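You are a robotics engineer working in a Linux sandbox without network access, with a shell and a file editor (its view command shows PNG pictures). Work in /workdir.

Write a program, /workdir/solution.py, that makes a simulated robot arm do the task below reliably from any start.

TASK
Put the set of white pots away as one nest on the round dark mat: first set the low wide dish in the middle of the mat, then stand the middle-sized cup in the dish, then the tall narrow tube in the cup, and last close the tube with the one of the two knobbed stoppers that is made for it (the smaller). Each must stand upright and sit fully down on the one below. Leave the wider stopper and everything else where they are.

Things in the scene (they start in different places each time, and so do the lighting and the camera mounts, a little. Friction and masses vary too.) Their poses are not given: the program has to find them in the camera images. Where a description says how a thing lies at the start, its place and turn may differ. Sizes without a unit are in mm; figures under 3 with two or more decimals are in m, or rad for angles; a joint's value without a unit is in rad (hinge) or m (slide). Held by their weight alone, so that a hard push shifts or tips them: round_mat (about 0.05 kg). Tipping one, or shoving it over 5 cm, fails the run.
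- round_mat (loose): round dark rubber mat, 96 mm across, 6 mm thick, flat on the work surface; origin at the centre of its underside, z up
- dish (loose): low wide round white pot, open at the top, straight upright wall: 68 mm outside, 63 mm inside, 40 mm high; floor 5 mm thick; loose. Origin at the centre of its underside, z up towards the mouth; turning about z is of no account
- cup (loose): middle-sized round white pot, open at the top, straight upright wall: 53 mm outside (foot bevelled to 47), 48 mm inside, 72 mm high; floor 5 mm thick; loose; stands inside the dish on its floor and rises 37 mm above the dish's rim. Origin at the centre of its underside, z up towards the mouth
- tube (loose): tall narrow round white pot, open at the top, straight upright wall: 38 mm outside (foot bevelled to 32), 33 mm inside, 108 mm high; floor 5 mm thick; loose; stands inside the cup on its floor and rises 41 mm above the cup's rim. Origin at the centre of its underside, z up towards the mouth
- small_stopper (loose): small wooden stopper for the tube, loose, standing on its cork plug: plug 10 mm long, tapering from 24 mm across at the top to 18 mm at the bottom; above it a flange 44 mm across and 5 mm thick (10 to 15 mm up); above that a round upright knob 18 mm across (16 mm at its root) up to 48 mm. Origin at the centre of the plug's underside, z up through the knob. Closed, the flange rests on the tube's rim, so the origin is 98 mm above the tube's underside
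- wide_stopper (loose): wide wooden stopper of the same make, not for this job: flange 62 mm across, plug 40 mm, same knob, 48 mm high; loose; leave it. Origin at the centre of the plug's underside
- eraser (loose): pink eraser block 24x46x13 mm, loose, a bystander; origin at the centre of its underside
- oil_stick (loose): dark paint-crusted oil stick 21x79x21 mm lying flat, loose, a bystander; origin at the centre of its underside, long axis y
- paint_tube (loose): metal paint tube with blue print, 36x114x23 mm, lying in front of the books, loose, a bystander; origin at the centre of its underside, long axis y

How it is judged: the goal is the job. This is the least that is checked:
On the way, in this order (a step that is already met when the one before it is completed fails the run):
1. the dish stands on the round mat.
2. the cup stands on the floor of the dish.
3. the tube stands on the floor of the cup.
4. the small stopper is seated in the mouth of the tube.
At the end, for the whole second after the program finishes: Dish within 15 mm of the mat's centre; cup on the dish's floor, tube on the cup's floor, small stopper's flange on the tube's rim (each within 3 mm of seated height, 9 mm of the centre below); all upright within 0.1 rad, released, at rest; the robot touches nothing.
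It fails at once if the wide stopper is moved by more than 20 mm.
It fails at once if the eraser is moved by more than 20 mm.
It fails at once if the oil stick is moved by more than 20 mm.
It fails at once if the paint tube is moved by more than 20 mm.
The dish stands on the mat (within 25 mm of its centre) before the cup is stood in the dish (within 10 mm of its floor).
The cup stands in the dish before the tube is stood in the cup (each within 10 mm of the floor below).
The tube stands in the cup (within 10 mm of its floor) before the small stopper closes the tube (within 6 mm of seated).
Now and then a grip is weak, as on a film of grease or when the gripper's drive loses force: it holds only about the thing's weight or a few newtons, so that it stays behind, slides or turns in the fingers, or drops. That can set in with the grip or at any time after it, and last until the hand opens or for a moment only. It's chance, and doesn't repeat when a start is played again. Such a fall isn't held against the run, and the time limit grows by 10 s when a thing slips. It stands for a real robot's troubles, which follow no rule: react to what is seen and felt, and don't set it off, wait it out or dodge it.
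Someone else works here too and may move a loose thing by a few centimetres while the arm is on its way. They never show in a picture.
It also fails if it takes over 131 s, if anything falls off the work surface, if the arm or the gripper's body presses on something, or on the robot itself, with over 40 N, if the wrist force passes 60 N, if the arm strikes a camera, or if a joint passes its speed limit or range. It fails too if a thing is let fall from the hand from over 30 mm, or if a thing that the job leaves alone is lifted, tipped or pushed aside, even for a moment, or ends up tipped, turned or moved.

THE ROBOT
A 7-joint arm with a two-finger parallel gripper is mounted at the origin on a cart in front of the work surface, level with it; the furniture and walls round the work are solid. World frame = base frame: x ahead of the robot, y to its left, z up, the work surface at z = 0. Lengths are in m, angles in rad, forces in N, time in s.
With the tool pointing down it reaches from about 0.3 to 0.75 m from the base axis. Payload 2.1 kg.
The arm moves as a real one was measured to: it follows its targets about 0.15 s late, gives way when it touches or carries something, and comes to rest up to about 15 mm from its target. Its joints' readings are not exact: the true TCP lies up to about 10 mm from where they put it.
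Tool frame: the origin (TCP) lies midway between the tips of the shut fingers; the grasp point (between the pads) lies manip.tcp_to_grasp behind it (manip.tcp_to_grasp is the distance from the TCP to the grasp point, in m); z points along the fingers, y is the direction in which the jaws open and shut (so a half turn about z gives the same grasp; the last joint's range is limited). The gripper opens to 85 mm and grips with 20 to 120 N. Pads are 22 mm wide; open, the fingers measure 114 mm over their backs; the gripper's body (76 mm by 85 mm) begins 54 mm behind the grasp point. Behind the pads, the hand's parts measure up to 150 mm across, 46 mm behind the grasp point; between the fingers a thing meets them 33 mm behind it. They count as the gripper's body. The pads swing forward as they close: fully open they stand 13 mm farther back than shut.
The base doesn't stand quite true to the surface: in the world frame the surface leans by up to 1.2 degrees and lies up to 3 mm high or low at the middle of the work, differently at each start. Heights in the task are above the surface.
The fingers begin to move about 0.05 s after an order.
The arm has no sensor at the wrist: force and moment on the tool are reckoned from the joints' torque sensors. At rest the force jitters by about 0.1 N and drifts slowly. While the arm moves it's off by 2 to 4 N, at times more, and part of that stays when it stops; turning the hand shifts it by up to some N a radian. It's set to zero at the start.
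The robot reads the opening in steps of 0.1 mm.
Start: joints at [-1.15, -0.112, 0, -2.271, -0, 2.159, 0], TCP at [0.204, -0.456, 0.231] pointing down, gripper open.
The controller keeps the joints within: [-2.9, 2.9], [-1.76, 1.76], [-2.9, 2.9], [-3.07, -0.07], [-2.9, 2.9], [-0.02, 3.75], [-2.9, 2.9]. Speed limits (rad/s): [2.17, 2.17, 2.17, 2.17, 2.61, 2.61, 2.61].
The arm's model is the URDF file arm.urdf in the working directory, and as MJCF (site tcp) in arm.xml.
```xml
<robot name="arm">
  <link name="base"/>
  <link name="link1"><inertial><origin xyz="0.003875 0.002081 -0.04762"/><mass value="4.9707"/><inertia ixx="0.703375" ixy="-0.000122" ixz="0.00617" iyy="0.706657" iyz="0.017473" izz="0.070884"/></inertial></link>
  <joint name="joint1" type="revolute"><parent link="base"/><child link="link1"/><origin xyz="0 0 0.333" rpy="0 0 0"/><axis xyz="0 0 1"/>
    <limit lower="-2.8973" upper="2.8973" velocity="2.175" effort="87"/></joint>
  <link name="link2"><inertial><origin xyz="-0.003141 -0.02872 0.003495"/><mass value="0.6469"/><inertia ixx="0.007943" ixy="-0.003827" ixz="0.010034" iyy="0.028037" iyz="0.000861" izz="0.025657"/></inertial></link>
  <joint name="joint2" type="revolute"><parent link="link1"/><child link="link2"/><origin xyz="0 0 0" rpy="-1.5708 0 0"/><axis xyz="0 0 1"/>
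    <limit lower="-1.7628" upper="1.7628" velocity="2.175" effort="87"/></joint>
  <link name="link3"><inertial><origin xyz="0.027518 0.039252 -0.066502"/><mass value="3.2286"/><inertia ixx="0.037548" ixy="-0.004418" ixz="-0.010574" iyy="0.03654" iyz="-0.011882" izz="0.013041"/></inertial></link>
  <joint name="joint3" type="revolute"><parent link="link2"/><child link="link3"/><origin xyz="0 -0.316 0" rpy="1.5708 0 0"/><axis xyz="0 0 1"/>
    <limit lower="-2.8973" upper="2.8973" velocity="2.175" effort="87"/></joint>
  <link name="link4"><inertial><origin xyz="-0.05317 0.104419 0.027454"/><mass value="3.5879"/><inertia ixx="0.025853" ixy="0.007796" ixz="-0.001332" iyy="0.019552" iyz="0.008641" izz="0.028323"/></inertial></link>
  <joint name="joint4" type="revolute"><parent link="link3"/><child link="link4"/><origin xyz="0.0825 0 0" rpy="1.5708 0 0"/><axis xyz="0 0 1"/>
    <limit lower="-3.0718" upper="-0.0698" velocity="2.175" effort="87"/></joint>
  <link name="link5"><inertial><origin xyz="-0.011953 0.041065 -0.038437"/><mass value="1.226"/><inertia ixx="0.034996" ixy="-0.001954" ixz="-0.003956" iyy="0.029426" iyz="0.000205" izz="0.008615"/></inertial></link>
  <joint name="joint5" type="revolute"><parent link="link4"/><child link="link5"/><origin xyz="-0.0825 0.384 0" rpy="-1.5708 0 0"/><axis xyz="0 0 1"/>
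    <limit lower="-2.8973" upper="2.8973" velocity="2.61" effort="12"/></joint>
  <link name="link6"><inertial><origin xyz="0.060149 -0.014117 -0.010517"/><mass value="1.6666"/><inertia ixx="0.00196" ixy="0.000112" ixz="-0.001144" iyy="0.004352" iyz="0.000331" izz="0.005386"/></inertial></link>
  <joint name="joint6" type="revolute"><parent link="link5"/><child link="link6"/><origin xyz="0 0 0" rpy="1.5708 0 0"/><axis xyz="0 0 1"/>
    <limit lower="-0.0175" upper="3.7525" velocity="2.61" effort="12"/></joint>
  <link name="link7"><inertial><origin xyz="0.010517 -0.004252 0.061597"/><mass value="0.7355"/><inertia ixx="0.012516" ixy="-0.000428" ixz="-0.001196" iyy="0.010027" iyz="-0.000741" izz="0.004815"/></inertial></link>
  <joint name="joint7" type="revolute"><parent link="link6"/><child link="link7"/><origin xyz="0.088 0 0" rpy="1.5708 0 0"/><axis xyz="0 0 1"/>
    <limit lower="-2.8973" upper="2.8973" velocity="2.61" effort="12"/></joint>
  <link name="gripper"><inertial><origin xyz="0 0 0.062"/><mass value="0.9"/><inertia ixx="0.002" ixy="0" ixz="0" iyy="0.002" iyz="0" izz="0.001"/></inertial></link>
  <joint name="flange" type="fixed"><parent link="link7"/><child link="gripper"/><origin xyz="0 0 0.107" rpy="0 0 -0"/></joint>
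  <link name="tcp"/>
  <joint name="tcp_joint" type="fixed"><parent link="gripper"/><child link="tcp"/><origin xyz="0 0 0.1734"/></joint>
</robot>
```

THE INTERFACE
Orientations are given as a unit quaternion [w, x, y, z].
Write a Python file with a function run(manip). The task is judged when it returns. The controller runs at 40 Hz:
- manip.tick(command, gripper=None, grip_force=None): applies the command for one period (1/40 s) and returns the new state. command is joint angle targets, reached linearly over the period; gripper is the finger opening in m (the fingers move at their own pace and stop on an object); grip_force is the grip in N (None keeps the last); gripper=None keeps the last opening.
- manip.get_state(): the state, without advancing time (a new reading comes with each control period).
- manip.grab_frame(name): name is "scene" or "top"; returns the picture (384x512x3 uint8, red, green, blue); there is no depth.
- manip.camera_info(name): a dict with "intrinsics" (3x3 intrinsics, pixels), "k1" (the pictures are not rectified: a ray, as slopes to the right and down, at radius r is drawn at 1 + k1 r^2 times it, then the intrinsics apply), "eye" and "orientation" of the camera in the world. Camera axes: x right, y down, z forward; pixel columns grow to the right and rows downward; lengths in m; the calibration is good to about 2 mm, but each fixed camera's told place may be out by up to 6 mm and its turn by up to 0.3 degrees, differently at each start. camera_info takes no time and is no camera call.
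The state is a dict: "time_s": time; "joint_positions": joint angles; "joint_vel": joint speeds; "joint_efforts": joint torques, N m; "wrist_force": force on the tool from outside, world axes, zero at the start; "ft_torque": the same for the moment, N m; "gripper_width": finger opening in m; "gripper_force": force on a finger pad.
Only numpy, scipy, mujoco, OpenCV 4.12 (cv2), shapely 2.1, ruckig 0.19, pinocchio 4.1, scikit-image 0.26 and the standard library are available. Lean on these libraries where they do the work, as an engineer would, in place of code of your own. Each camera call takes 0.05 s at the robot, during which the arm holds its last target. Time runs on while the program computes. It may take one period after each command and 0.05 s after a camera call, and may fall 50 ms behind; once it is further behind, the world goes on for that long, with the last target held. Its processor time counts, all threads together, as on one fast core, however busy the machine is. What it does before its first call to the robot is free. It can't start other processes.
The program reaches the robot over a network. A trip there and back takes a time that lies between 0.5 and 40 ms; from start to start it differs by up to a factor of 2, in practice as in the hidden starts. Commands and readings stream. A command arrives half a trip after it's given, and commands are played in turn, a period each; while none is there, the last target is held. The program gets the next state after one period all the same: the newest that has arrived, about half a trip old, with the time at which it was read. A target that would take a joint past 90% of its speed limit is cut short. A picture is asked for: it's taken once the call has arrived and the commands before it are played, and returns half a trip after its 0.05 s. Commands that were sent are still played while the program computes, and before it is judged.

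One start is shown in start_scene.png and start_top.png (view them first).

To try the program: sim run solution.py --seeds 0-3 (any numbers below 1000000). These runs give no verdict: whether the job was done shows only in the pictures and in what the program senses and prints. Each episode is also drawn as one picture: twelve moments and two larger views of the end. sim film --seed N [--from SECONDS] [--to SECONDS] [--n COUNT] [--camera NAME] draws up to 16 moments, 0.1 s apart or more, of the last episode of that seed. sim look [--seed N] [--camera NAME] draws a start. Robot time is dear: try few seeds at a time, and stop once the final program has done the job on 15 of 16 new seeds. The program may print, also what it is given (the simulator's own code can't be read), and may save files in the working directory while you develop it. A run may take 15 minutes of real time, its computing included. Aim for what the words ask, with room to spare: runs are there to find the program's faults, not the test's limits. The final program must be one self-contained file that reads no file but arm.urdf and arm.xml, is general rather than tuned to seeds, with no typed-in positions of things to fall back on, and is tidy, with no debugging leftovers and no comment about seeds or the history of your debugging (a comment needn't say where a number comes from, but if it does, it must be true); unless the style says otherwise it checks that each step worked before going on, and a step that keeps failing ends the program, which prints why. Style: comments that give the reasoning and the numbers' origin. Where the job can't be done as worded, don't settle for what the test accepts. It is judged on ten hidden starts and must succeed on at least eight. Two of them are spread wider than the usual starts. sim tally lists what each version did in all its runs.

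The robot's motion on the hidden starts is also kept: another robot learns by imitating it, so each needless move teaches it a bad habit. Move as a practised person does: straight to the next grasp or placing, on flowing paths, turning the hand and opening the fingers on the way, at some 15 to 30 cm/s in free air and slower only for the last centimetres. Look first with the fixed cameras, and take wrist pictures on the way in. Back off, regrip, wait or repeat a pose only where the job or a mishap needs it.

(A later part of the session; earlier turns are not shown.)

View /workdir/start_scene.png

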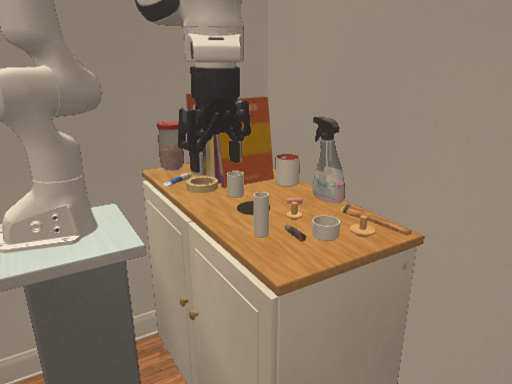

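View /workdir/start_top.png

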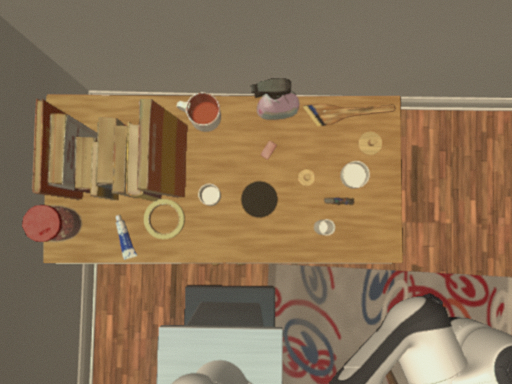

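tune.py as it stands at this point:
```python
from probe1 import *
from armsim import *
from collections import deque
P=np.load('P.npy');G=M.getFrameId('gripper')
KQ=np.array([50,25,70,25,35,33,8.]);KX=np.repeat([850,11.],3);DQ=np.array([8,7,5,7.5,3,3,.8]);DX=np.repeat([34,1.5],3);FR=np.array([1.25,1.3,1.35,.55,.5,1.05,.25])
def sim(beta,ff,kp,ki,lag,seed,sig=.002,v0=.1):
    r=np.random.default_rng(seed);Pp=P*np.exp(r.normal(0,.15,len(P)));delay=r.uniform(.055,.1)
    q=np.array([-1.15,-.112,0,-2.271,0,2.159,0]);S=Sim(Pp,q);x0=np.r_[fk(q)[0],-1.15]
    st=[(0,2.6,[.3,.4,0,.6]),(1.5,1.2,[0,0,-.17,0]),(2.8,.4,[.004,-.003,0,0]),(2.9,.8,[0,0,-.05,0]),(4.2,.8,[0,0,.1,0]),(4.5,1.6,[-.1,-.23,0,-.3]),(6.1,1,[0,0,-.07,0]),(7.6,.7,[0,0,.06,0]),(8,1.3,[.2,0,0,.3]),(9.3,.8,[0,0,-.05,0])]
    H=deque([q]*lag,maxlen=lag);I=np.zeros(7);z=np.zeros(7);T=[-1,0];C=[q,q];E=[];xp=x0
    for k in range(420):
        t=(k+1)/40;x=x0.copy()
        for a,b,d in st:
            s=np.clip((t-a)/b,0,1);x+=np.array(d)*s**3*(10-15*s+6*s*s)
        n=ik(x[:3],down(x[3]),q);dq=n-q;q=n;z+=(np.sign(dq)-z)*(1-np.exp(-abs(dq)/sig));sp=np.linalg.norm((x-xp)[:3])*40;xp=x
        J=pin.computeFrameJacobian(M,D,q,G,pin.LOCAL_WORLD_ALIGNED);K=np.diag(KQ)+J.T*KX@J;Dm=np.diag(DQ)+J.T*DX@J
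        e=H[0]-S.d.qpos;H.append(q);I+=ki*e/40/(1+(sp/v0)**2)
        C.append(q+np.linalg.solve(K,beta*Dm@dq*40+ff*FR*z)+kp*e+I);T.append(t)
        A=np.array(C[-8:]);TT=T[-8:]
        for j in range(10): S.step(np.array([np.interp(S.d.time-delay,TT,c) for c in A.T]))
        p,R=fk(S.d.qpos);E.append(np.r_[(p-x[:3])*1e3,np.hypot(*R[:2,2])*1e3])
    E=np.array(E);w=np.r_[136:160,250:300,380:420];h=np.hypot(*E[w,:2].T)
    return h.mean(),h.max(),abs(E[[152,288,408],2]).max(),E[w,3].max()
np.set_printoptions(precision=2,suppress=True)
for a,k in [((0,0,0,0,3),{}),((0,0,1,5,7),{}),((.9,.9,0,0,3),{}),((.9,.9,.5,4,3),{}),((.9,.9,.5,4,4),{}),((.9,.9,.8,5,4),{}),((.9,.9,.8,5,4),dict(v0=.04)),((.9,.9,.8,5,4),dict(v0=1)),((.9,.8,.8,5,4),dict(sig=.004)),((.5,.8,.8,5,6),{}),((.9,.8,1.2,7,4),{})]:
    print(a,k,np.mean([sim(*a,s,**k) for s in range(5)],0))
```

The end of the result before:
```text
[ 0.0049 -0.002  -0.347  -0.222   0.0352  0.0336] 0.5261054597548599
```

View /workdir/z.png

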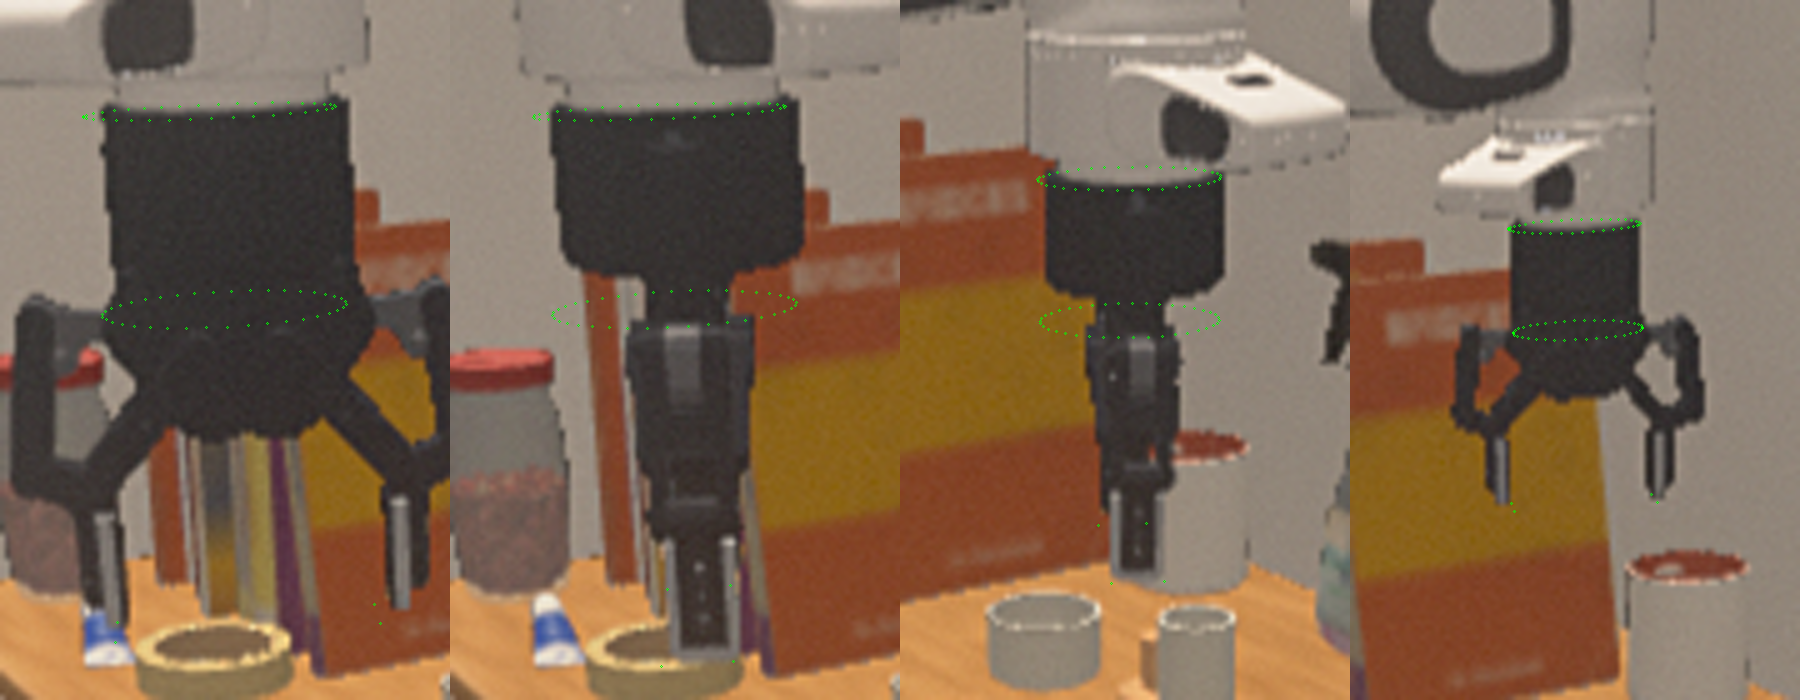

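```bash
cd /workdir; python - <<'E'
s=open('tune.py').read()
s=s.replace("sig=.002,v0=.1)","sig=.002,v0=.1,mi=1)").replace("xp=x0\n","xp=x0;dp=0*q\n")
s=s.replace("beta*Dm@dq*40+ff*FR*z)+kp*e+I);","beta*Dm@dq*40+ff*FR*z+mi*pin.crba(M,D,q)@(dq-dp)*1600)+kp*e+I);dp=dq;")
s=s[:s.index("for a,k in")]+'''
from multiprocessing import Pool
def f(c):
    a,k=c;return a,k,np.mean([sim(*a,s,**k) for s in range(6)],0)
cs=[((b,.9,kp,ki,lag),dict(mi=mi,v0=v0)) for b,lag,mi in((1,4,1),(1,3,1),(.9,4,0),(.5,6,0),(.5,6,.5),(0,8,0)) for kp,ki in((0,0),(0,2),(0,3.5),(.25,3)) for v0 in(.05,1)]
for r in Pool(4).map(f,cs):print(*r)
'''
open('tune.py','w').write(s)
E
OMP_NUM_THREADS=1 python tune.py
```

```text
(1, 0.9, 0, 0, 4) {'mi': 1, 'v0': 0.05} [0.66 1.79 0.69 5.4 ]
(1, 0.9, 0, 0, 4) {'mi': 1, 'v0': 1} [0.66 1.79 0.69 5.4 ]
(1, 0.9, 0, 2, 4) {'mi': 1, 'v0': 0.05} [1.17 2.31 0.58 6.17]
(1, 0.9, 0, 2, 4) {'mi': 1, 'v0': 1} [1.56 3.78 1.41 7.33]
(1, 0.9, 0, 3.5, 4) {'mi': 1, 'v0': 0.05} [1.38 3.06 0.94 7.66]
(1, 0.9, 0, 3.5, 4) {'mi': 1, 'v0': 1} [1.6  3.96 2.32 9.98]
(1, 0.9, 0.25, 3, 4) {'mi': 1, 'v0': 0.05} [0.96 2.06 0.54 5.55]
(1, 0.9, 0.25, 3, 4) {'mi': 1, 'v0': 1} [1.18 2.92 1.62 6.77]
(1, 0.9, 0, 0, 3) {'mi': 1, 'v0': 0.05} [0.66 1.79 0.69 5.4 ]
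(1, 0.9, 0, 0, 3) {'mi': 1, 'v0': 1} [0.66 1.79 0.69 5.4 ]
(1, 0.9, 0, 2, 3) {'mi': 1, 'v0': 0.05} [1.51 2.96 0.99 6.15]
(1, 0.9, 0, 2, 3) {'mi': 1, 'v0': 1} [1.96 5.92 2.82 9.26]
(1, 0.9, 0, 3.5, 3) {'mi': 1, 'v0': 0.05} [1.6  3.6  1.62 9.28]
(1, 0.9, 0, 3.5, 3) {'mi': 1, 'v0': 1} [ 2.25  5.64  5.06 14.23]
(1, 0.9, 0.25, 3, 3) {'mi': 1, 'v0': 0.05} [1.17 2.51 0.86 6.46]
(1, 0.9, 0.25, 3, 3) {'mi': 1, 'v0': 1} [1.64 4.48 3.01 8.8 ]
(0.9, 0.9, 0, 0, 4) {'mi': 0, 'v0': 0.05} [1.88 3.33 3.84 5.69]
(0.9, 0.9, 0, 0, 4) {'mi': 0, 'v0': 1} [1.88 3.33 3.84 5.69]
(0.9, 0.9, 0, 2, 4) {'mi': 0, 'v0': 0.05} [2.33 4.12 2.   7.47]
(0.9, 0.9, 0, 2, 4) {'mi': 0, 'v0': 1} [ 2.93  6.65  4.39 10.84]
(0.9, 0.9, 0, 3.5, 4) {'mi': 0, 'v0': 0.05} [ 2.65  5.93  2.58 11.91]
(0.9, 0.9, 0, 3.5, 4) {'mi': 0, 'v0': 1} [ 4.51  8.65  7.11 22.37]
(0.9, 0.9, 0.25, 3, 4) {'mi': 0, 'v0': 0.05} [2.2  4.47 1.21 9.31]
(0.9, 0.9, 0.25, 3, 4) {'mi': 0, 'v0': 1} [ 3.21  6.77  4.04 15.7 ]
(0.5, 0.9, 0, 0, 6) {'mi': 0, 'v0': 0.05} [1.82 3.01 3.03 5.24]
(0.5, 0.9, 0, 0, 6) {'mi': 0, 'v0': 1} [1.82 3.01 3.03 5.24]
(0.5, 0.9, 0, 2, 6) {'mi': 0, 'v0': 0.05} [2.01 3.58 1.83 8.47]
(0.5, 0.9, 0, 2, 6) {'mi': 0, 'v0': 1} [2.45 5.32 2.57 9.68]
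(0.5, 0.9, 0, 3.5, 6) {'mi': 0, 'v0': 0.05} [2.44 4.75 2.39 9.65]
(0.5, 0.9, 0, 3.5, 6) {'mi': 0, 'v0': 1} [ 3.12  6.87  3.85 13.29]
(0.5, 0.9, 0.25, 3, 6) {'mi': 0, 'v0': 0.05} [1.9  3.64 1.25 7.56]
(0.5, 0.9, 0.25, 3, 6) {'mi': 0, 'v0': 1} [2.29 5.19 2.47 9.45]
(0.5, 0.9, 0, 0, 6) {'mi': 0.5, 'v0': 0.05} [1.36 2.37 1.36 4.35]
(0.5, 0.9, 0, 0, 6) {'mi': 0.5, 'v0': 1} [1.36 2.37 1.36 4.35]
(0.5, 0.9, 0, 2, 6) {'mi': 0.5, 'v0': 0.05} [1.42 2.72 1.28 7.22]
(0.5, 0.9, 0, 2, 6) {'mi': 0.5, 'v0': 1} [1.65 4.46 1.49 8.83]
(0.5, 0.9, 0, 3.5, 6) {'mi': 0.5, 'v0': 0.05} [1.69 3.49 1.57 8.13]
(0.5, 0.9, 0, 3.5, 6) {'mi': 0.5, 'v0': 1} [1.68 4.98 2.12 9.62]
(0.5, 0.9, 0.25, 3, 6) {'mi': 0.5, 'v0': 0.05} [1.24 2.5  0.81 6.31]
(0.5, 0.9, 0.25, 3, 6) {'mi': 0.5, 'v0': 1} [1.32 3.87 1.57 7.92]
(0, 0.9, 0, 0, 8) {'mi': 0, 'v0': 0.05} [2.36 4.23 2.74 7.43]
(0, 0.9, 0, 0, 8) {'mi': 0, 'v0': 1} [2.36 4.23 2.74 7.43]
(0, 0.9, 0, 2, 8) {'mi': 0, 'v0': 0.05} [ 2.44  4.62  2.45 14.78]
(0, 0.9, 0, 2, 8) {'mi': 0, 'v0': 1} [ 3.29  6.88  1.96 16.44]
(0, 0.9, 0, 3.5, 8) {'mi': 0, 'v0': 0.05} [ 3.14  5.89  2.62 15.87]
(0, 0.9, 0, 3.5, 8) {'mi': 0, 'v0': 1} [ 2.96  7.86  2.85 13.63]
(0, 0.9, 0.25, 3, 8) {'mi': 0, 'v0': 0.05} [ 2.23  4.03  1.55 12.37]
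(0, 0.9, 0.25, 3, 8) {'mi': 0, 'v0': 1} [ 2.39  5.8   1.83 12.2 ]
```

```bash
cd /workdir; cat > solution.py <<'E'
"""Nest the dish, the cup and the tube on the mat, and close the tube with the small stopper.

The pots have 5 mm of play in each other, while the cameras and the joint readings may each be
10 mm out. So one Kalman filter (World) estimates these errors along with the things' places,
from outlines of the things and of the robot's own hand in both cameras (View, Eyes). Pictures
are taken where the arm is slow anyway. Arm plays overlapping strokes; Job strings them together.
"""
from collections import deque
from dataclasses import dataclass

import cv2
import numpy as np
import pinocchio as pin
import shapely
from scipy.spatial.distance import cdist
from scipy.spatial.transform import Rotation

cv2.setNumThreads(1)  # all threads' processor time counts, so more of them gain nothing

DT = 1 / 40
UP = np.array([0.0, 0.0, 1.0])


@dataclass(frozen=True)
class Shape:
    """A thing's form, from the task's figures, and how it is handled."""
    parts: tuple  # convex pieces, each given by circles (radius, height)
    tone: str  # the View channel in which it stands out from the wood
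    seat: float = 0.0  # height of its origin above the surface in the finished nest
    girth: float = 0.0  # diameter between the pads
    bite: float = 0.0  # fingertips below its top: leaves 7 to 10 mm to what is under them

    @property
    def ring(self):
        """The widest circle (a rim or a flange's top), which is what shows from above."""
        return max(circle for part in self.parts for circle in part)

    @property
    def height(self):
        return max(z for part in self.parts for _, z in part)


KNOB = ((0.008, 0.015), (0.009, 0.048))
SHAPES = {
    "mat": Shape((((0.048, 0), (0.048, 0.006)),), "dark"),
    "dish": Shape((((0.034, 0), (0.034, 0.040)),), "pale", 0.006, 0.068, 0.030),
    "cup": Shape((((0.0235, 0), (0.0265, 0.004), (0.0265, 0.072)),), "pale", 0.011, 0.053, 0.029),
    "tube": Shape((((0.016, 0), (0.019, 0.004), (0.019, 0.108)),), "pale", 0.016, 0.038, 0.033),
    "stopper": Shape((((0.009, 0), (0.012, 0.010)), ((0.022, 0.010), (0.022, 0.015)), KNOB),
                     "odd", 0.114, 0.018, 0.026),
    "wide stopper": Shape((((0.017, 0), (0.020, 0.010)), ((0.031, 0.010), (0.031, 0.015)), KNOB),
                          "odd"),
}
NEST = ("mat", "dish", "cup", "tube", "stopper")


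class Mishap(Exception):
    """A step went wrong in a way that another try may mend."""


class Stuck(Exception):
    """The job cannot go on."""


# ------------------------------------------------------------------------------- kinematics

MODEL = pin.buildModelFromUrdf("arm.urdf")
MODEL.armature[:] = [0.178, 0.224, 0.163, 0.0147, 0.0793, 0.0414, 0.0268]  # as in arm.xml
DATA = MODEL.createData()
TCP, FLANGE = MODEL.getFrameId("tcp"), MODEL.getFrameId("gripper")
DOWN = np.diag([1.0, -1.0, -1.0])
FULL_OPENING = 0.085


def forward(q):
    """Position and rotation of the tool."""
    pin.framesForwardKinematics(MODEL, DATA, q)
    return DATA.oMf[TCP].translation.copy(), DATA.oMf[TCP].rotation.copy()


def jacobian(q, frame):
    return pin.computeFrameJacobian(MODEL, DATA, q, frame, pin.LOCAL_WORLD_ALIGNED)


def rotation_of(pose):
    """A pose is (x, y, z, roll, pitch, yaw); with no roll and pitch the tool points down."""
    return pin.rpy.rpyToMatrix(*pose[3:]) @ DOWN


def pose_of(position, rotation):
    return np.r_[position, pin.rpy.matrixToRpy(rotation @ DOWN)]


def inverse(pose, q):
    """Joint angles for a pose, by Newton steps from q. Joint 3 at zero keeps the elbow up."""
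    wanted = rotation_of(pose)
    for _ in range(30):
        position, rotation = forward(q)
        error = np.r_[pose[:3] - position, pin.log3(wanted @ rotation.T), -q[2]]
        if np.abs(error).max() < 1e-7:
            break
        step = np.linalg.solve(np.vstack([jacobian(q, TCP), np.eye(7)[2]]), error)
        q = q + step / max(1.0, 2 * np.abs(step).max())
    return q


def tip_setback(opening):
    """How far the fingertips stand behind the TCP: an arc that gives 13 mm when fully open."""
    return np.sqrt(0.057**2 - 0.006**2) - np.sqrt(0.057**2 - (opening / 2 - 0.006) ** 2)


def hand_discs(opening):
    """The hand's underside as discs (tool x, tool y, radius, height above the TCP)."""
    half, tip = opening / 2, tip_setback(opening)
    discs = [(0, 0, 0.02, 0.052),  # palm
             (0, 0, 0.043, 0.073),  # body
             (0.04, 0.04, 0.04, 0.178)]  # the tab that sticks out of the last link
    for side in (-1, 1):
        discs += [(x, side * (half + 0.007), 0.009, tip) for x in (-0.005, 0.005)]  # finger
        discs += [(0, side * (half + 0.012), 0.019, tip + 0.038),  # knuckle
                  (0, side * 0.057, 0.018, 0.060)]  # linkage, 150 mm across
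    return np.array(discs)


def circle(radius, height, angles=np.linspace(0, 2 * np.pi, 40, endpoint=False)):
    return np.c_[radius * np.cos(angles), radius * np.sin(angles), np.full(len(angles), height)]


# ------------------------------------------------------------------------------- estimation

class World:
    """Extended Kalman filter over the calibration errors and the things' places."""

    # Prior standard deviations: about half of the bounds that the task gives.
    PRIORS = {
        "top": [0.003] * 3 + [0.0025] * 3,  # a camera's shift and turn
        "scene": [0.003] * 3 + [0.0025] * 3,
        "surface": [0.003, 0.011, 0.011],  # height at mid reach, slopes along x and y
        "joints": [0.004] * 7,  # offsets of the readings
        "grip": [0.0] * 3,  # origin of the held thing in the tool frame
        **{name: [0.0] * 2 for name in SHAPES},
    }
    MID_REACH = np.array([0.525, 0.0])

    def __init__(self, manip):
        self.info = {camera: manip.camera_info(camera) for camera in ("top", "scene")}
        self.axes = {camera: Rotation.from_quat(info["orientation"], scalar_first=True).as_matrix()
                     for camera, info in self.info.items()}
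        ends = np.cumsum([len(sigmas) for sigmas in self.PRIORS.values()])
        self.index = dict(zip(self.PRIORS, np.split(np.arange(ends[-1]), ends[:-1])))
        self.x = np.zeros(ends[-1])
        self.cov = np.diag(np.concatenate(list(self.PRIORS.values())) ** 2)
        self.found = []
        self.nest = ["mat"]
        self.held = None

    def __getitem__(self, key):
        return self.x[self.index[key]]

    def eye(self, camera):
        return self.info[camera]["eye"] + self[camera][:3]

    def project(self, camera, points):
        info = self.info[camera]
        local = (points - self.eye(camera)) @ pin.exp3(self[camera][3:]) @ self.axes[camera]
        slopes = local[..., :2] / local[..., 2:]
        slopes = slopes * (1 + info["k1"] * (slopes**2).sum(-1, keepdims=True))
        return slopes * np.diag(info["intrinsics"])[:2] + info["intrinsics"][:2, 2]

    def unproject(self, camera, pixels, height):
        """Where the pixels' rays cross the given height above the surface."""
        info, eye, normal = self.info[camera], self.eye(camera), self.lean()[:, 2]
        slopes = cv2.undistortPoints(np.reshape(pixels, (-1, 1, 2)).astype(float),
                                     info["intrinsics"], np.array([info["k1"], 0, 0, 0]))[:, 0]
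        rays = np.c_[slopes, np.ones(len(slopes))] @ (pin.exp3(self[camera][3:]) @ self.axes[camera]).T
        return eye + rays * ((self.above(eye[:2], height) - eye) @ normal / (rays @ normal))[:, None]

    def above(self, xy, height):
        surface = self["surface"]
        return np.array([*xy, surface[0] + surface[1:] @ (xy - self.MID_REACH) + height])

    def lean(self):
        """Rotation of a thing that stands upright on the surface."""
        _, along_x, along_y = self["surface"]
        return pin.exp3(np.array([along_y, -along_x, 0.0]))

    def tool(self, q):
        return forward(q + self["joints"])

    def frame(self, name, q=None):
        """Origin and rotation of a thing; the held one needs the joint readings q."""
        if name == self.held:
            position, rotation = self.tool(q)
            return position + rotation @ self["grip"], rotation @ DOWN
        return self.above(self[name], SHAPES[name].seat if name in self.nest else 0), self.lean()

    def linearise(self, function):
        """Value and Jacobian of a function that reads this filter's state."""
        value, columns, step = np.atleast_1d(function()), [], 1e-6
        for i in range(len(self.x)):
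            self.x[i] += step
            columns.append((function() - value) / step)
            self.x[i] -= step
        return value, np.array(columns).T

    def observe(self, function, measured, noise):
        """Take in a measurement, unless it lies over 4 standard deviations off; tell which."""
        value, slope = self.linearise(function)
        weight = np.linalg.inv(slope @ self.cov @ slope.T + noise)
        surprise = measured - value
        if surprise @ weight @ surprise > 4**2:
            return False
        gain = self.cov @ slope.T @ weight
        keep = np.eye(len(self.x)) - gain @ slope
        self.x += gain @ surprise
        self.cov = keep @ self.cov @ keep.T + gain @ noise @ gain.T
        return True

    def assign(self, key, function, sigma):
        """Set a part of the state to a function of the rest, keeping the errors they share."""
        rows, change = self.index[key], np.eye(len(self.x))
        self.x[rows], change[rows] = self.linearise(function)
        self.cov = change @ self.cov @ change.T
        self.cov[rows, rows] += sigma**2

    def relocate(self, name, xy):
        """A thing has turned up near xy; what stands on it has gone along."""
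        group = self.nest[self.nest.index(name):] if name in self.nest else [name]
        together = sum(np.eye(len(self.x))[:, self.index[member]] for member in group)
        self.x += together @ (xy - self[name])
        self.cov += 0.02**2 * together @ together.T

    def take(self, name, q):
        """The jaws centre the thing along tool y; along x and z it stays as it stood."""
        def offset():
            position, rotation = self.tool(q)
            return (self.frame(name)[0] - position) @ rotation * [1, 0, 1]
        self.assign("grip", offset, 0.0005)
        self.held = name

    def let_go(self, q):
        self.assign(self.held, lambda: self.frame(self.held, q)[0][:2], 0.0005)
        self.held = None


# ----------------------------------------------------------------------------------- vision

def sample(image, pixels, interpolation=cv2.INTER_NEAREST):
    grid = pixels.reshape(len(pixels), -1, 2).astype(np.float32)
    values = cv2.remap(image, grid, None, interpolation, borderMode=cv2.BORDER_REPLICATE)
    return values.reshape(pixels.shape[:-1] + image.shape[2:])


def disc_kernel(radius):
    return cv2.getStructuringElement(cv2.MORPH_ELLIPSE, (2 * radius + 1,) * 2)


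def outline_of(polygon, count=64):
    """Evenly spaced points round a polygon, and their outward normals."""
    border = shapely.orient_polygons(polygon).exterior
    points = shapely.get_coordinates(border.interpolate(np.arange(count) / count, normalized=True))
    normals = (np.roll(points, -1, 0) - np.roll(points, 1, 0))[:, ::-1] * [1, -1]
    return points, normals / np.linalg.norm(normals, axis=1, keepdims=True)


@dataclass
class Match:
    shift: np.ndarray  # pixels from where the outline was expected
    noise: np.ndarray  # covariance of the shift
    support: float  # share of the outline that lies on an edge
    denial: float  # share that borders on bare wood, so would show an edge, but does not

    @property
    def merit(self):
        return self.support - self.denial


class View:
    """One picture, the joint readings at its moment, and outline matching in it."""

    BARE = 4.0  # wood lies within this many standard deviations of its mean colour
    EDGE = {"dark": 8.0, "pale": 5.0, "rim": 12.0, "odd": 1.0}  # least fall per pixel at an edge

    def __init__(self, camera, picture, q, bare_pixels):
        self.camera, self.q = camera, q
        self.colour = cv2.GaussianBlur(picture.astype(np.float32), (5, 5), 0.7)
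        # The grain varies along one line in colour space. Measured against that spread, even
        # the wooden stoppers are plainly odd, in any light.
        colours = sample(self.colour, bare_pixels).astype(float)
        typical = np.linalg.norm(colours - np.median(colours, 0), axis=1) < 25
        for _ in range(4):
            self.wood = colours[typical].mean(0)
            whiten = np.linalg.cholesky(np.linalg.inv(np.cov(colours[typical].T) + 0.05 * np.eye(3))).T
            typical = np.linalg.norm((colours - self.wood) @ whiten.T, axis=1) < 3.3
        white = cv2.transform(self.colour, np.c_[whiten, -whiten @ self.wood])
        red, green, blue = cv2.split(self.colour)
        self.channels = {  # in each, the thing looked for is higher than its surroundings
            "odd": cv2.sqrt(cv2.transform(white * white, np.ones((1, 3)))),
            "pale": blue - (red + green) * float(self.wood[2] / self.wood[:2].sum()),
            "dark": -red,
            "rim": blue,
        }

    def woody(self):
        """Pixels of roughly the wood's tint, lit or shaded: the surface and the stoppers."""
        red, green, blue = cv2.split(self.colour)
        return ((np.abs(green - red * float(self.wood[1] / self.wood[0])) < 0.13 * red)
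                & (np.abs(blue - green * float(self.wood[2] / self.wood[1])) < 0.19 * green)
                & (red > 0.45 * self.wood[0]))

    def match(self, tone, points, normals, hidden, reach):
        """Best fit of an outline within reach pixels of where it is expected."""
        low = np.floor(points.min(0)).astype(int) - reach
        size = np.ceil(points.max(0)).astype(int) + 1 + reach - low
        window = low + np.indices(size).T
        patch = sample(self.channels[tone], window)
        slope = np.dstack(np.gradient(patch)[::-1])
        # Edges vote by their direction only, so that strong clutter cannot outvote a faint thing.
        slope *= ((1 - sample(hidden, window)) / (np.hypot(*slope.T).T + self.EDGE[tone]))[..., None]
        template = np.zeros((*size[::-1] - 2 * reach, 2), np.float32)
        columns, rows = np.rint(points - low - reach).astype(int).T
        np.add.at(template, (rows, columns), -normals)
        votes = cv2.matchTemplate(slope, template, cv2.TM_CCORR)
        peaks = votes == cv2.dilate(votes, disc_kernel(2))
        starts = np.argwhere(peaks)[np.argsort(-votes[peaks])[:1 + min(reach // 8, 5)], ::-1] - reach
        return max((self.refine(tone, points, normals, hidden, start) for start in starts),
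                   key=lambda match: match.merit)

    def refine(self, tone, points, normals, hidden, shift):
        """Slide an outline onto the steepest falls across it, to a fraction of a pixel."""
        steps = np.linspace(-2.5, 2.5, 41)
        for tolerance in (1.5, 0.9):
            across = (points + shift)[:, None] + normals[:, None] * steps[:, None]
            profile = sample(self.channels[tone], across, cv2.INTER_CUBIC)
            fall = profile[:, :-8] - profile[:, 8:]  # over one pixel
            offset = steps[4 + fall.argmax(1)]
            open_to_view = sample(hidden, points + shift) == 0
            edge = open_to_view & (fall.max(1) > self.EDGE[tone])
            step = np.zeros(2)
            for _ in range(3):
                weight = edge * np.clip(1 - ((offset - normals @ step) / tolerance) ** 2, 0, 1)
                firmness = (normals.T * weight) @ normals + 0.05 * np.eye(2)
                step = np.linalg.solve(firmness + 0.5 * np.eye(2), normals.T @ (weight * offset))
            shift = shift + step
        on_edge = edge & (np.abs(offset - normals @ step) < 0.7)
        bare_in, bare_out = (sample(self.channels["odd"], points + shift + by * normals) < self.BARE
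                             for by in (-1.5, 3.5))
        denied = open_to_view & ~on_edge & (bare_in | bare_out)
        # Neighbouring edge points err together, hence the floor on the noise.
        noise = 0.6**2 * np.linalg.inv(firmness) + 0.2**2 * np.eye(2)
        return Match(shift, noise, on_edge.mean(), denied.mean())


class Eyes:
    """Takes pictures and feeds what they show into the World."""

    NEAR, NUDGED, ANYWHERE = 7, 28, 170  # search reaches in pixels, of about 2.6 mm each

    def __init__(self, manip, world):
        self.manip, self.world = manip, world
        # Points that mostly lie on bare wood: at first, the arm's reach straight ahead.
        self.bare = np.mgrid[0.35:0.7:0.012, -0.25:0.25:0.012, 0:1].reshape(3, -1).T
        self.low_clutter = self.tall_clutter = np.empty((0, 4))

    def grab(self, camera):
        before = self.manip.get_state()["joint_positions"]
        picture = self.manip.grab_frame(camera)
        q = (before + self.manip.get_state()["joint_positions"]) / 2
        return View(camera, picture, q, self.world.project(camera, self.bare))

    def hulls(self, view, name, parts=None):
        """The thing's convex parts as they should appear in the picture."""
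        origin, rotation = self.world.frame(name, view.q)
        clouds = (origin + np.vstack([circle(*c) for c in part]) @ rotation.T
                  for part in parts or SHAPES[name].parts)
        return [cv2.convexHull(self.world.project(view.camera, cloud).astype(np.float32))[:, 0]
                for cloud in clouds]

    def cover(self, view, names, margin):
        mask = np.zeros(view.colour.shape[:2], np.uint8)
        for name in names:
            for hull in self.hulls(view, name):
                cv2.fillConvexPoly(mask, np.rint(hull).astype(np.int32), 1)
        return cv2.dilate(mask, disc_kernel(margin))

    def pattern(self, view, name):
        """What to match for a thing: channel, outline, normals, and the pixels to ignore."""
        shape, from_above = SHAPES[name], view.camera == "top"
        hulls = self.hulls(view, name, [[shape.ring]] if from_above else None)
        points, normals = outline_of(shapely.union_all([shapely.Polygon(hull) for hull in hulls]))
        hidden = self.cover(view, set(self.world.found) - {name, "mat"}, 1)
        if shape.tone == "odd":
            hidden |= cv2.dilate(np.uint8(~view.woody()), disc_kernel(2))
        return "rim" if from_above and shape.tone == "pale" else shape.tone, points, normals, hidden

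    def find(self, view, name, reach):
        """Measure a thing. Returns "seen", "hidden", or "gone" if its place is plainly empty."""
        world, ring_height = self.world, SHAPES[name].ring[1]

        def pixel():
            origin, rotation = world.frame(name, view.q)
            return world.project(view.camera, origin + rotation[:, 2] * ring_height)

        pattern = self.pattern(view, name)
        here = view.match(*pattern, self.NEAR)
        if here.merit > 0.2 and here.denial < 0.4 * here.support:
            if world.observe(pixel, pixel() + here.shift, here.noise):
                return "seen"
        if reach > self.NEAR:
            # It takes more evidence to move a thing than to confirm it where it was.
            there = view.match(*pattern, reach)
            if there.merit > 0.45:
                level = SHAPES[name].seat if name in world.nest else 0
                spot = world.unproject(view.camera, pixel() + there.shift, level + ring_height)
                world.relocate(name, spot[0, :2])
                return self.find(view, name, self.NEAR)
        return "gone" if view.refine(*pattern, np.zeros(2)).denial > 0.25 else "hidden"

    def find_hand(self, view):
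        """Measure the hand by a dark round part of it that does not change with the grip."""
        world = self.world
        q = np.r_[view.q[:6], 0.0]  # neither part is affected by the last joint
        position, rotation = world.tool(q)

        def pixels(local):
            return world.project(view.camera, position + local @ rotation.T)

        if view.camera == "top":
            # The slanted cap on top of the wrist; its figures are fitted to pictures.
            centre = np.array([0.002, 0.0, -0.347])
            cap = circle(1, 0) * [0.0352, 0.0336, 0] @ pin.rpy.rpyToMatrix(0, -0.222, 0).T
            points, normals = outline_of(shapely.Polygon(pixels(centre + cap)))
        else:
            # The sides of the gripper's black barrel, and its border with the white flange.
            centre = np.array([0.0, 0.0, -0.155])
            barrel = pixels(np.vstack([circle(0.0375, -0.1734), circle(0.0375, -0.135)]))
            points, normals = outline_of(shapely.MultiPoint(barrel).convex_hull)
            sides = np.abs(normals[:, 0]) > 0.97
            to_eye = (world.eye("scene") - position) @ rotation
            facing = np.arctan2(to_eye[1], to_eye[0]) + np.linspace(-0.8, 0.8, 14)
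            points = np.vstack([points[sides], pixels(circle(0.0315, -0.1734, facing))])
            normals = np.vstack([normals[sides], np.tile([0.0, -1.0], (len(facing), 1))])

        def pixel():
            origin, axes = world.tool(q)
            return world.project(view.camera, origin + axes @ centre)

        match = view.match("dark", points, normals, self.cover(view, (), 0), 14)
        if match.support > 0.55:
            world.observe(pixel, pixel() + match.shift, match.noise + 0.25**2 * np.eye(2))

    def survey(self):
        """First look, with the arm out of the way: every thing, and the clutter round them."""
        world, view = self.world, self.grab("top")
        for name in SHAPES:
            world.x[world.index[name]] = world.eye("top")[:2]  # search out from the picture's middle
            if self.find(view, name, self.ANYWHERE) == "seen":
                world.found.append(name)
            elif name in NEST:
                raise Stuck(f"the {name} is nowhere to be seen")
        self.map_clutter(view)
        self.review(self.grab("scene"))

    def map_clutter(self, view):
        """Edge with discs (x, y, radius, top) whatever else covers the wood."""
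        covered = np.uint8(cv2.medianBlur(view.channels["odd"], 3) > 2 * View.BARE)
        patches, _ = cv2.findContours(cv2.erode(1 - covered, disc_kernel(2)), cv2.RETR_EXTERNAL,
                                      cv2.CHAIN_APPROX_SIMPLE)
        surface = cv2.fillConvexPoly(np.zeros_like(covered),
                                     cv2.convexHull(max(patches, key=cv2.contourArea)), 1)
        surface = cv2.erode(surface, disc_kernel(2))
        bare = self.world.unproject("top", 4 * np.argwhere((surface > covered)[::4, ::4].T), 0)
        places = [self.world[name] for name in self.world.found]
        self.bare = bare[cdist(bare[:, :2], places).min(1) < 0.15]
        covered &= 1 - self.cover(view, self.world.found, 4)
        # One picture gives no heights. What is over 60 mm broad (books, mug, bottle) counts as
        # tall; the narrower things lie flat, the described ones no higher than 23 mm.
        tall = cv2.morphologyEx(covered, cv2.MORPH_OPEN, disc_kernel(11))
        low = cv2.morphologyEx(covered - tall, cv2.MORPH_OPEN, disc_kernel(1))

        def discs(mask, height):
            borders, _ = cv2.findContours(mask & surface, cv2.RETR_LIST, cv2.CHAIN_APPROX_NONE)
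            spots = [spot for border in borders for spot in self.world.unproject("top", border[::3], 0)]
            return np.reshape([(x, y, 0, z + height) for x, y, z in spots], (-1, 4))

        self.low_clutter, self.tall_clutter = discs(low, 0.025), discs(tall, 0.27)

    def review(self, view, skip=None):
        """Measure the hand and whatever things show. From above, also follow those that moved."""
        self.find_hand(view)
        for name in self.world.found:
            # From above, the inner pots of the nest are white on white.
            if name != skip and not (view.camera == "top" and name in self.world.nest[2:]):
                if self.find(view, name, self.NEAR) == "gone" and view.camera == "top":
                    self.find(view, name, self.NUDGED)


# ----------------------------------------------------------------------------------- motion

def ease(share):
    """Minimum-jerk progress; its peak rate is 1.875 times the mean."""
    share = np.clip(share, 0, 1)
    return share**3 * (10 - 15 * share + 6 * share**2)


def stroke_time(change):
    """Time for a stroke in free air: it peaks near 0.3 m/s, and under 1.5 rad/s."""
    return max(0.35 + np.linalg.norm(change[:3]) / 0.2, 0.3 + np.linalg.norm(change[3:]) / 0.8)


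def rise(height):
    return np.array([0, 0, height, 0, 0, 0.0])


class Arm:
    """Moves the tool, in terms of the joint readings, along a sum of overlapping strokes."""

    # The servo behaves as springs and dampers, in the joints and at the flange, with dry friction
    # and a delay. The figures are fitted to a logged motion in free air.
    JOINT_SPRING = np.diag([50, 25, 70, 25, 35, 33, 8.0])
    JOINT_DAMPER = np.diag([8, 7, 5, 7.5, 3, 3, 0.8])
    FLANGE_SPRING = np.repeat([850, 11.0], 3)
    FLANGE_DAMPER = np.repeat([34, 1.5], 3)
    FRICTION = np.array([1.25, 1.3, 1.35, 0.55, 0.5, 1.05, 0.25])
    DELAY = 0.077

    def __init__(self, manip):
        self.manip, self.state = manip, manip.get_state()
        self.reference = self.q.copy()
        self.pose = pose_of(*forward(self.q))  # where the reference is now
        self.goal = self.pose.copy()  # where it will be once all strokes are played
        self.strokes = []
        self.clock = 0.0
        self.opening = FULL_OPENING
        self.speed, self.sliding, self.trim, self.error = np.zeros((4, 7))
        self.history = deque([(self.state["time_s"], self.reference)], maxlen=8)

    @property
    def q(self):
        return self.state["joint_positions"]

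    @property
    def time_left(self):
        return max([start + duration - self.clock for start, duration, _ in self.strokes] + [0])

    def add(self, change, duration, delay=0.0):
        self.strokes.append((self.clock + delay, duration, change))
        self.goal = self.goal + change

    def halt(self):
        """Stop at the height that the tool has really reached."""
        self.strokes = []
        self.goal = np.r_[self.pose[:2], forward(self.q)[0][2], self.pose[3:]]
        self.pose, self.reference = self.goal, inverse(self.goal, self.reference)
        self.speed, self.error = np.zeros((2, 7))
        self.history = deque([(self.state["time_s"], self.reference)], maxlen=8)

    def tick(self, in_contact=False):
        """Play one period. In contact the feedback rests, or it would wind up against the thing."""
        self.clock += DT
        self.strokes = [stroke for stroke in self.strokes if stroke[0] + stroke[1] > self.clock]
        pose = self.goal - sum(change * (1 - ease((self.clock - start) / duration))
                               for start, duration, change in self.strokes)
        q = inverse(pose, self.reference)
        step = q - self.reference
        # Friction changes sides smoothly, over the first few milliradians of a reversal.
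        self.sliding += (np.sign(step) - self.sliding) * (1 - np.exp(-np.abs(step) / 0.002))
        flange = jacobian(q, FLANGE)
        torque = (pin.crba(MODEL, DATA, q) @ (step / DT - self.speed) / DT
                  + (self.JOINT_DAMPER + flange.T * self.FLANGE_DAMPER @ flange) @ step / DT
                  + 0.9 * self.FRICTION * self.sliding)
        lead = np.linalg.solve(self.JOINT_SPRING + flange.T * self.FLANGE_SPRING @ flange, torque)
        if not in_contact:
            times, references = zip(*self.history)
            due = [np.interp(times[-1] - self.DELAY, times, joint) for joint in zip(*references)]
            self.error = due - self.q
            # The delay allows only low gains. At speed the error is mostly timing: not summed.
            pace = np.linalg.norm((pose - self.pose) * [1, 1, 1, 0.2, 0.2, 0.05]) / DT
            self.trim += 3.0 * DT * self.error / (1 + (pace / 0.05) ** 2)
        self.state = self.manip.tick(q + lead + 0.25 * self.error + self.trim, self.opening, GRIP_FORCE)
        self.pose, self.reference, self.speed = pose, q, step / DT
        self.history.append((self.state["time_s"], q))


def gaps(poses, discs, obstacles):
    """Level gaps [pose, disc, obstacle] from the hand's discs to the obstacles, and the TCP
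    heights [disc, obstacle] at which the one just passes over the other."""
    cos, sin = np.cos(poses[:, 5:]), np.sin(poses[:, 5:])
    x = poses[:, :1] + cos * discs[:, 0] + sin * discs[:, 1]
    y = poses[:, 1:2] + sin * discs[:, 0] - cos * discs[:, 1]
    distance = cdist(np.c_[x.ravel(), y.ravel()], obstacles[:, :2]).reshape(*x.shape, -1)
    return distance - discs[:, 2:3] - obstacles[:, 2], obstacles[:, 3] - discs[:, 3:]


# -------------------------------------------------------------------------------------- job

GRIP_FORCE = 50.0
HOVER = 0.022  # room left under the fingers or their load, in passing and for the last look
TOUCH = 4.0  # N upward that mean contact: just above the force reading's error in motion
TRIES = 4


class Job:
    def __init__(self, manip):
        self.world = World(manip)
        self.eyes = Eyes(manip, self.world)
        self.arm = Arm(manip)

    # Planning.

    def obstacles(self, skip=None):
        """Discs (x, y, radius, top) of all that the hand may pass over."""
        discs = []
        for name in set(self.world.found) - {self.world.held, skip}:
            x, y, z = self.world.frame(name)[0]
            for part in SHAPES[name].parts:
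                radius, top = np.max(part, 0)
                discs.append((x, y, radius, z + top))
        return np.vstack([discs, self.eyes.low_clutter])

    def best_yaw(self, name, position, opening):
        """The hand's turn at a position: clear of the neighbours, and else with the jaws along
        the scene camera's line of sight. The jaws then fix the thing in the one direction that
        this camera judges badly, and it sees well what they leave free."""
        sight = position - self.world.eye("scene")
        offsets = np.linspace(-np.pi / 2, np.pi / 2, 37)
        yaws = np.arctan2(sight[1], sight[0]) - np.pi / 2 + offsets
        poses = np.array([[*position, 0, 0, yaw] for yaw in yaws])
        level, passing = gaps(poses, hand_discs(opening),
                              np.vstack([self.obstacles(skip=name), self.eyes.tall_clutter]))
        # Heights are known better than places, so room below counts threefold.
        room = np.maximum(level, 3 * (position[2] - passing)).min(2)
        crowding = (np.clip(1 - room / 0.025, 0, None) ** 2).sum(1)
        return yaws[np.argmin(10 * crowding + offsets**2 + 0.5 * np.abs(yaws - self.arm.goal[5]))]

    def reading_for(self, position, yaw):
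        """The pose the readings must show for the tool to truly stand here, square to the surface."""
        rotation = self.world.lean() @ rotation_of([0, 0, 0, 0, 0, yaw])
        q = inverse(pose_of(position, rotation), self.arm.reference)
        return pose_of(*forward(q - self.world["joints"]))

    def grasp_position(self, name):
        shape, (origin, rotation) = SHAPES[name], self.world.frame(name)
        return origin + rotation[:, 2] * (shape.height - shape.bite - tip_setback(shape.girth))

    def seat_position(self, yaw):
        """Where the TCP is when the held thing sits in the nest."""
        world = self.world
        seat = world.above(world[world.nest[-1]], SHAPES[world.held].seat)
        return seat - world.lean() @ rotation_of([0, 0, 0, 0, 0, yaw]) @ world["grip"]

    # Moving.

    def tick(self, in_contact=False):
        """One period, feeling that the load is still between the fingers."""
        self.arm.tick(in_contact)
        held = self.world.held
        if held and self.arm.state["gripper_width"] < SHAPES[held].girth - 0.006:
            raise Mishap("it slipped from the fingers")

    def travel(self, goal, opening=None):
        """Arch over to a pose: up, across and down, overlapping as far as the obstacles allow.
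        Returns just before the end, so that the next move can flow on from it."""
        arm, held = self.arm, self.world.held
        start, across = arm.goal, (goal - arm.goal) * [1, 1, 0, 1, 1, 1]
        discs = hand_discs(arm.state["gripper_width"])
        if held:
            x, y, below = self.world["grip"]
            discs = np.vstack([discs, (x, y, SHAPES[held].ring[0], -below)])
        shares = np.linspace(0, 1, 41)
        from_ends = np.minimum(shares, 1 - shares) * (np.hypot(*across[:2]) + 0.07 * abs(across[5]))
        # The berth widens away from the ends, up to the few centimetres a thing may be moved by.
        level, passing = gaps(start + shares[:, None] * across, discs, self.obstacles())
        in_the_way = level < np.minimum(0.004 + from_ends, 0.04)[:, None, None]
        ground = self.world.above(start[:2], 0)[2] - discs[:, 3].min()
        floor = np.where(in_the_way, passing, ground).max((1, 2)) + np.minimum(0.01 + from_ends, HOVER)
        top = max(floor.max(), start[2], goal[2]) + 0.008
        up, down = rise(top - start[2]), rise(goal[2] - top)
        up_time, across_time, down_time = map(stroke_time, (up, across, down))
        times = np.arange(0, across_time, DT)
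        progress = ease(times / across_time)

        def head_start(height, duration, floor):
            """How long the climb from one end must run before the hand may leave that end."""
            needed = np.where(np.interp(progress, shares, from_ends) > 0.002,
                              np.interp(progress, shares, floor), -np.inf)
            return next(lead for lead in np.arange(0, duration + 2 * DT, DT)
                        if np.all(height + (top - height) * ease((times + lead) / duration) >= needed))

        leave = head_start(start[2], up_time, floor)
        arrive = leave + across_time + head_start(goal[2], down_time, floor[::-1])
        arm.add(up, up_time)
        arm.add(across, across_time, leave)
        arm.add(down, down_time, max(arrive - down_time, 0.8 * up_time))
        clear = arm.clock + leave + 0.3 * across_time
        while arm.time_left > 0.05:
            if opening and arm.clock > clear:
                arm.opening = opening
            self.tick()

    def descend(self, goal, feel=0.0):
        """Line up and go down to a pose, creeping the last stretch from feel above it to feel
        below it. Tells whether something was touched, in which case the arm has stopped."""
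        arm = self.arm
        change = goal - arm.goal
        aside, down = change * [1, 1, 0, 1, 1, 1], rise(change[2] + feel)
        duration = 0.45 + abs(down[2]) / 0.14
        arm.add(aside, stroke_time(aside))
        arm.add(down, duration)
        if feel:
            arm.add(rise(-2 * feel), 0.8, duration - 0.4)
        unloaded = deque([arm.state["wrist_force"][2]], maxlen=30)
        for _ in range(round((arm.time_left + Arm.DELAY) / DT)):
            self.tick()
            if arm.state["wrist_force"][2] - np.median(unloaded) > TOUCH:
                arm.halt()
                return True
            unloaded.append(arm.state["wrist_force"][2])
        return False

    def work_fingers(self, name, opening):
        """Open or shut the fingers, and use the time they take for a look with both cameras."""
        arm = self.arm
        arm.opening = opening
        arm.tick(in_contact=True)
        for camera in ("top", "scene"):
            self.eyes.review(self.eyes.grab(camera), skip=name)
        widths = deque(maxlen=3)
        for _ in range(round(1.5 / DT)):
            arm.tick(in_contact=True)
            widths.append(arm.state["gripper_width"])
            if abs(widths[-1] - opening) < 0.002 or len(widths) == 3 and np.ptp(widths) < 0.0003:
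                break

    def approach(self, names, aim, opening=None):
        """Travel to the pose that aim() gives, and see from there that the things it depends on
        have not been moved meanwhile. If they have, follow them."""
        for _ in range(TRIES):
            before = self.world[names[-1]]
            self.travel(aim(), opening)
            if names == ["dish"]:  # the tightest grasp comes before the hand was seen from above
                self.eyes.find_hand(self.eyes.grab("top"))
            view = self.eyes.grab("scene")
            self.eyes.find_hand(view)
            for name in names:
                stands_in_pot = name in self.world.nest[2:]
                verdict = self.eyes.find(view, name, Eyes.NEAR if stands_in_pot else Eyes.NUDGED)
                if verdict == "gone" and not stands_in_pot:
                    raise Mishap(f"the {name} is no longer where it was")
            if self.world.held:
                self.eyes.find(view, self.world.held, Eyes.NEAR)
            if np.linalg.norm(self.world[names[-1]] - before) < 0.008:
                return
        raise Mishap(f"the {names[-1]} does not stay put")

    # The steps.

    def pick(self, name):
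        arm, shape = self.arm, SHAPES[name]
        opening = min(shape.girth + 0.03, FULL_OPENING)

        def hover():
            position = self.grasp_position(name)
            return self.reading_for(position + (shape.bite + HOVER) * self.world.lean()[:, 2],
                                    self.best_yaw(name, position, opening))

        self.approach([name], hover, opening)
        if self.descend(self.reading_for(self.grasp_position(name), arm.goal[5])):
            raise Mishap("the fingers came down on something")
        self.work_fingers(name, 0.0)
        if abs(arm.state["gripper_width"] - shape.girth) > 0.004:
            raise Mishap("the fingers did not close on it squarely")
        self.world.take(name, arm.q)

    def place(self, name):
        arm, world, shape = self.arm, self.world, SHAPES[name]
        below = SHAPES[world.nest[-1]]
        depth = below.seat + below.height - shape.seat  # from the mouth down to the seat
        opening = shape.girth + 0.016

        def hover():
            yaw = self.best_yaw(name, self.seat_position(arm.goal[5]), opening)
            return self.reading_for(self.seat_position(yaw) + (depth + HOVER) * world.lean()[:, 2], yaw)

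        def shortfall():
            origin = world.frame(name, arm.q)[0]
            return origin[2] - world.above(origin[:2], shape.seat)[2]

        self.approach(world.nest, hover)
        touched = self.descend(self.reading_for(self.seat_position(arm.goal[5]), arm.goal[5]), 0.006)
        if shortfall() > 0.005:
            raise Mishap("it did not go fully down")
        if touched:
            world.observe(shortfall, 0.0, np.array([[0.001**2]]))
        world.let_go(arm.q)
        world.nest.append(name)
        self.work_fingers(name, opening)

    def do(self):
        self.eyes.survey()
        for name in NEST[1:]:
            self.pick(name)
            self.place(name)
        self.arm.add(rise(0.06), stroke_time(rise(0.06)))
        while self.arm.time_left:
            self.tick()


def run(manip):
    try:
        Job(manip).do()
    except (Stuck, Mishap) as reason:
        print(f"Giving up: {reason}.")
E
cat > offline.py <<'E'
import sys,time,pickle,cv2,numpy as np,solution as S
np.set_printoptions(precision=2,suppress=True,linewidth=200)
class Fake:
    def __init__(s,seed):
        s.d=pickle.load(open(f'data/s{seed if seed<14 else 0}.pkl','rb'))
        if seed>=14: s.d['top']=cv2.imread(f'looks/top_{seed}.png')[...,::-1]
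    def camera_info(s,c): return s.d['info'][c]
    def get_state(s): return s.d['state']
    def grab_frame(s,c): return s.d[c]
last=[];om=S.View.match
def m(s,*a):
    r=om(s,*a);last.append(r);return r
S.View.match=m
of=S.Eyes.find;out=[]
def f(s,v,n,r):
    x=of(s,v,n,r)
    if r==s.NEAR or x!='seen': out.append((v.camera,f"{n[:4]} {x[0]} {last[-1].support:.2f}/{last[-1].denial:.2f}"+(f" {last[-1].shift.round(1)}" if v.camera=='scene' else '')))
    return x
S.Eyes.find=f
ims=[]
for seed in range(80):
    out.clear();F=Fake(seed);j=S.Job(F);t=time.process_time()
    try:j.eyes.survey()
    except S.Stuck as e: print('STUCK',e)
    print(seed,f'{time.process_time()-t:.2f}',*[o for c,o in out if c=='top'],sep=' | ')
    if seed<14: print('     ',*[o for c,o in out if c=='scene'],j.world['surface']*1e3,sep=' | ')
    im=cv2.resize(F.d['top'],None,fx=1,fy=1)
    for D,c in((j.eyes.low_clutter,(0,255,0)),(j.eyes.tall_clutter,(255,0,255))):
        for u in j.world.project('top',D[:,:3]): cv2.circle(im,tuple(np.rint(u).astype(int)),1,c,-1)
    for n in j.world.found: cv2.putText(im,n[0],tuple(j.world.project('top',j.world.frame(n)[0]).astype(int)+[-5,4]),0,.6,(255,0,0),2)
    ims.append(im[80:290,140:450])
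cv2.imwrite('z.png',np.vstack([np.hstack(ims[i*6:i*6+6]) for i in range(8)])[...,::-1])
E
OMP_NUM_THREADS=1 python offline.py
```

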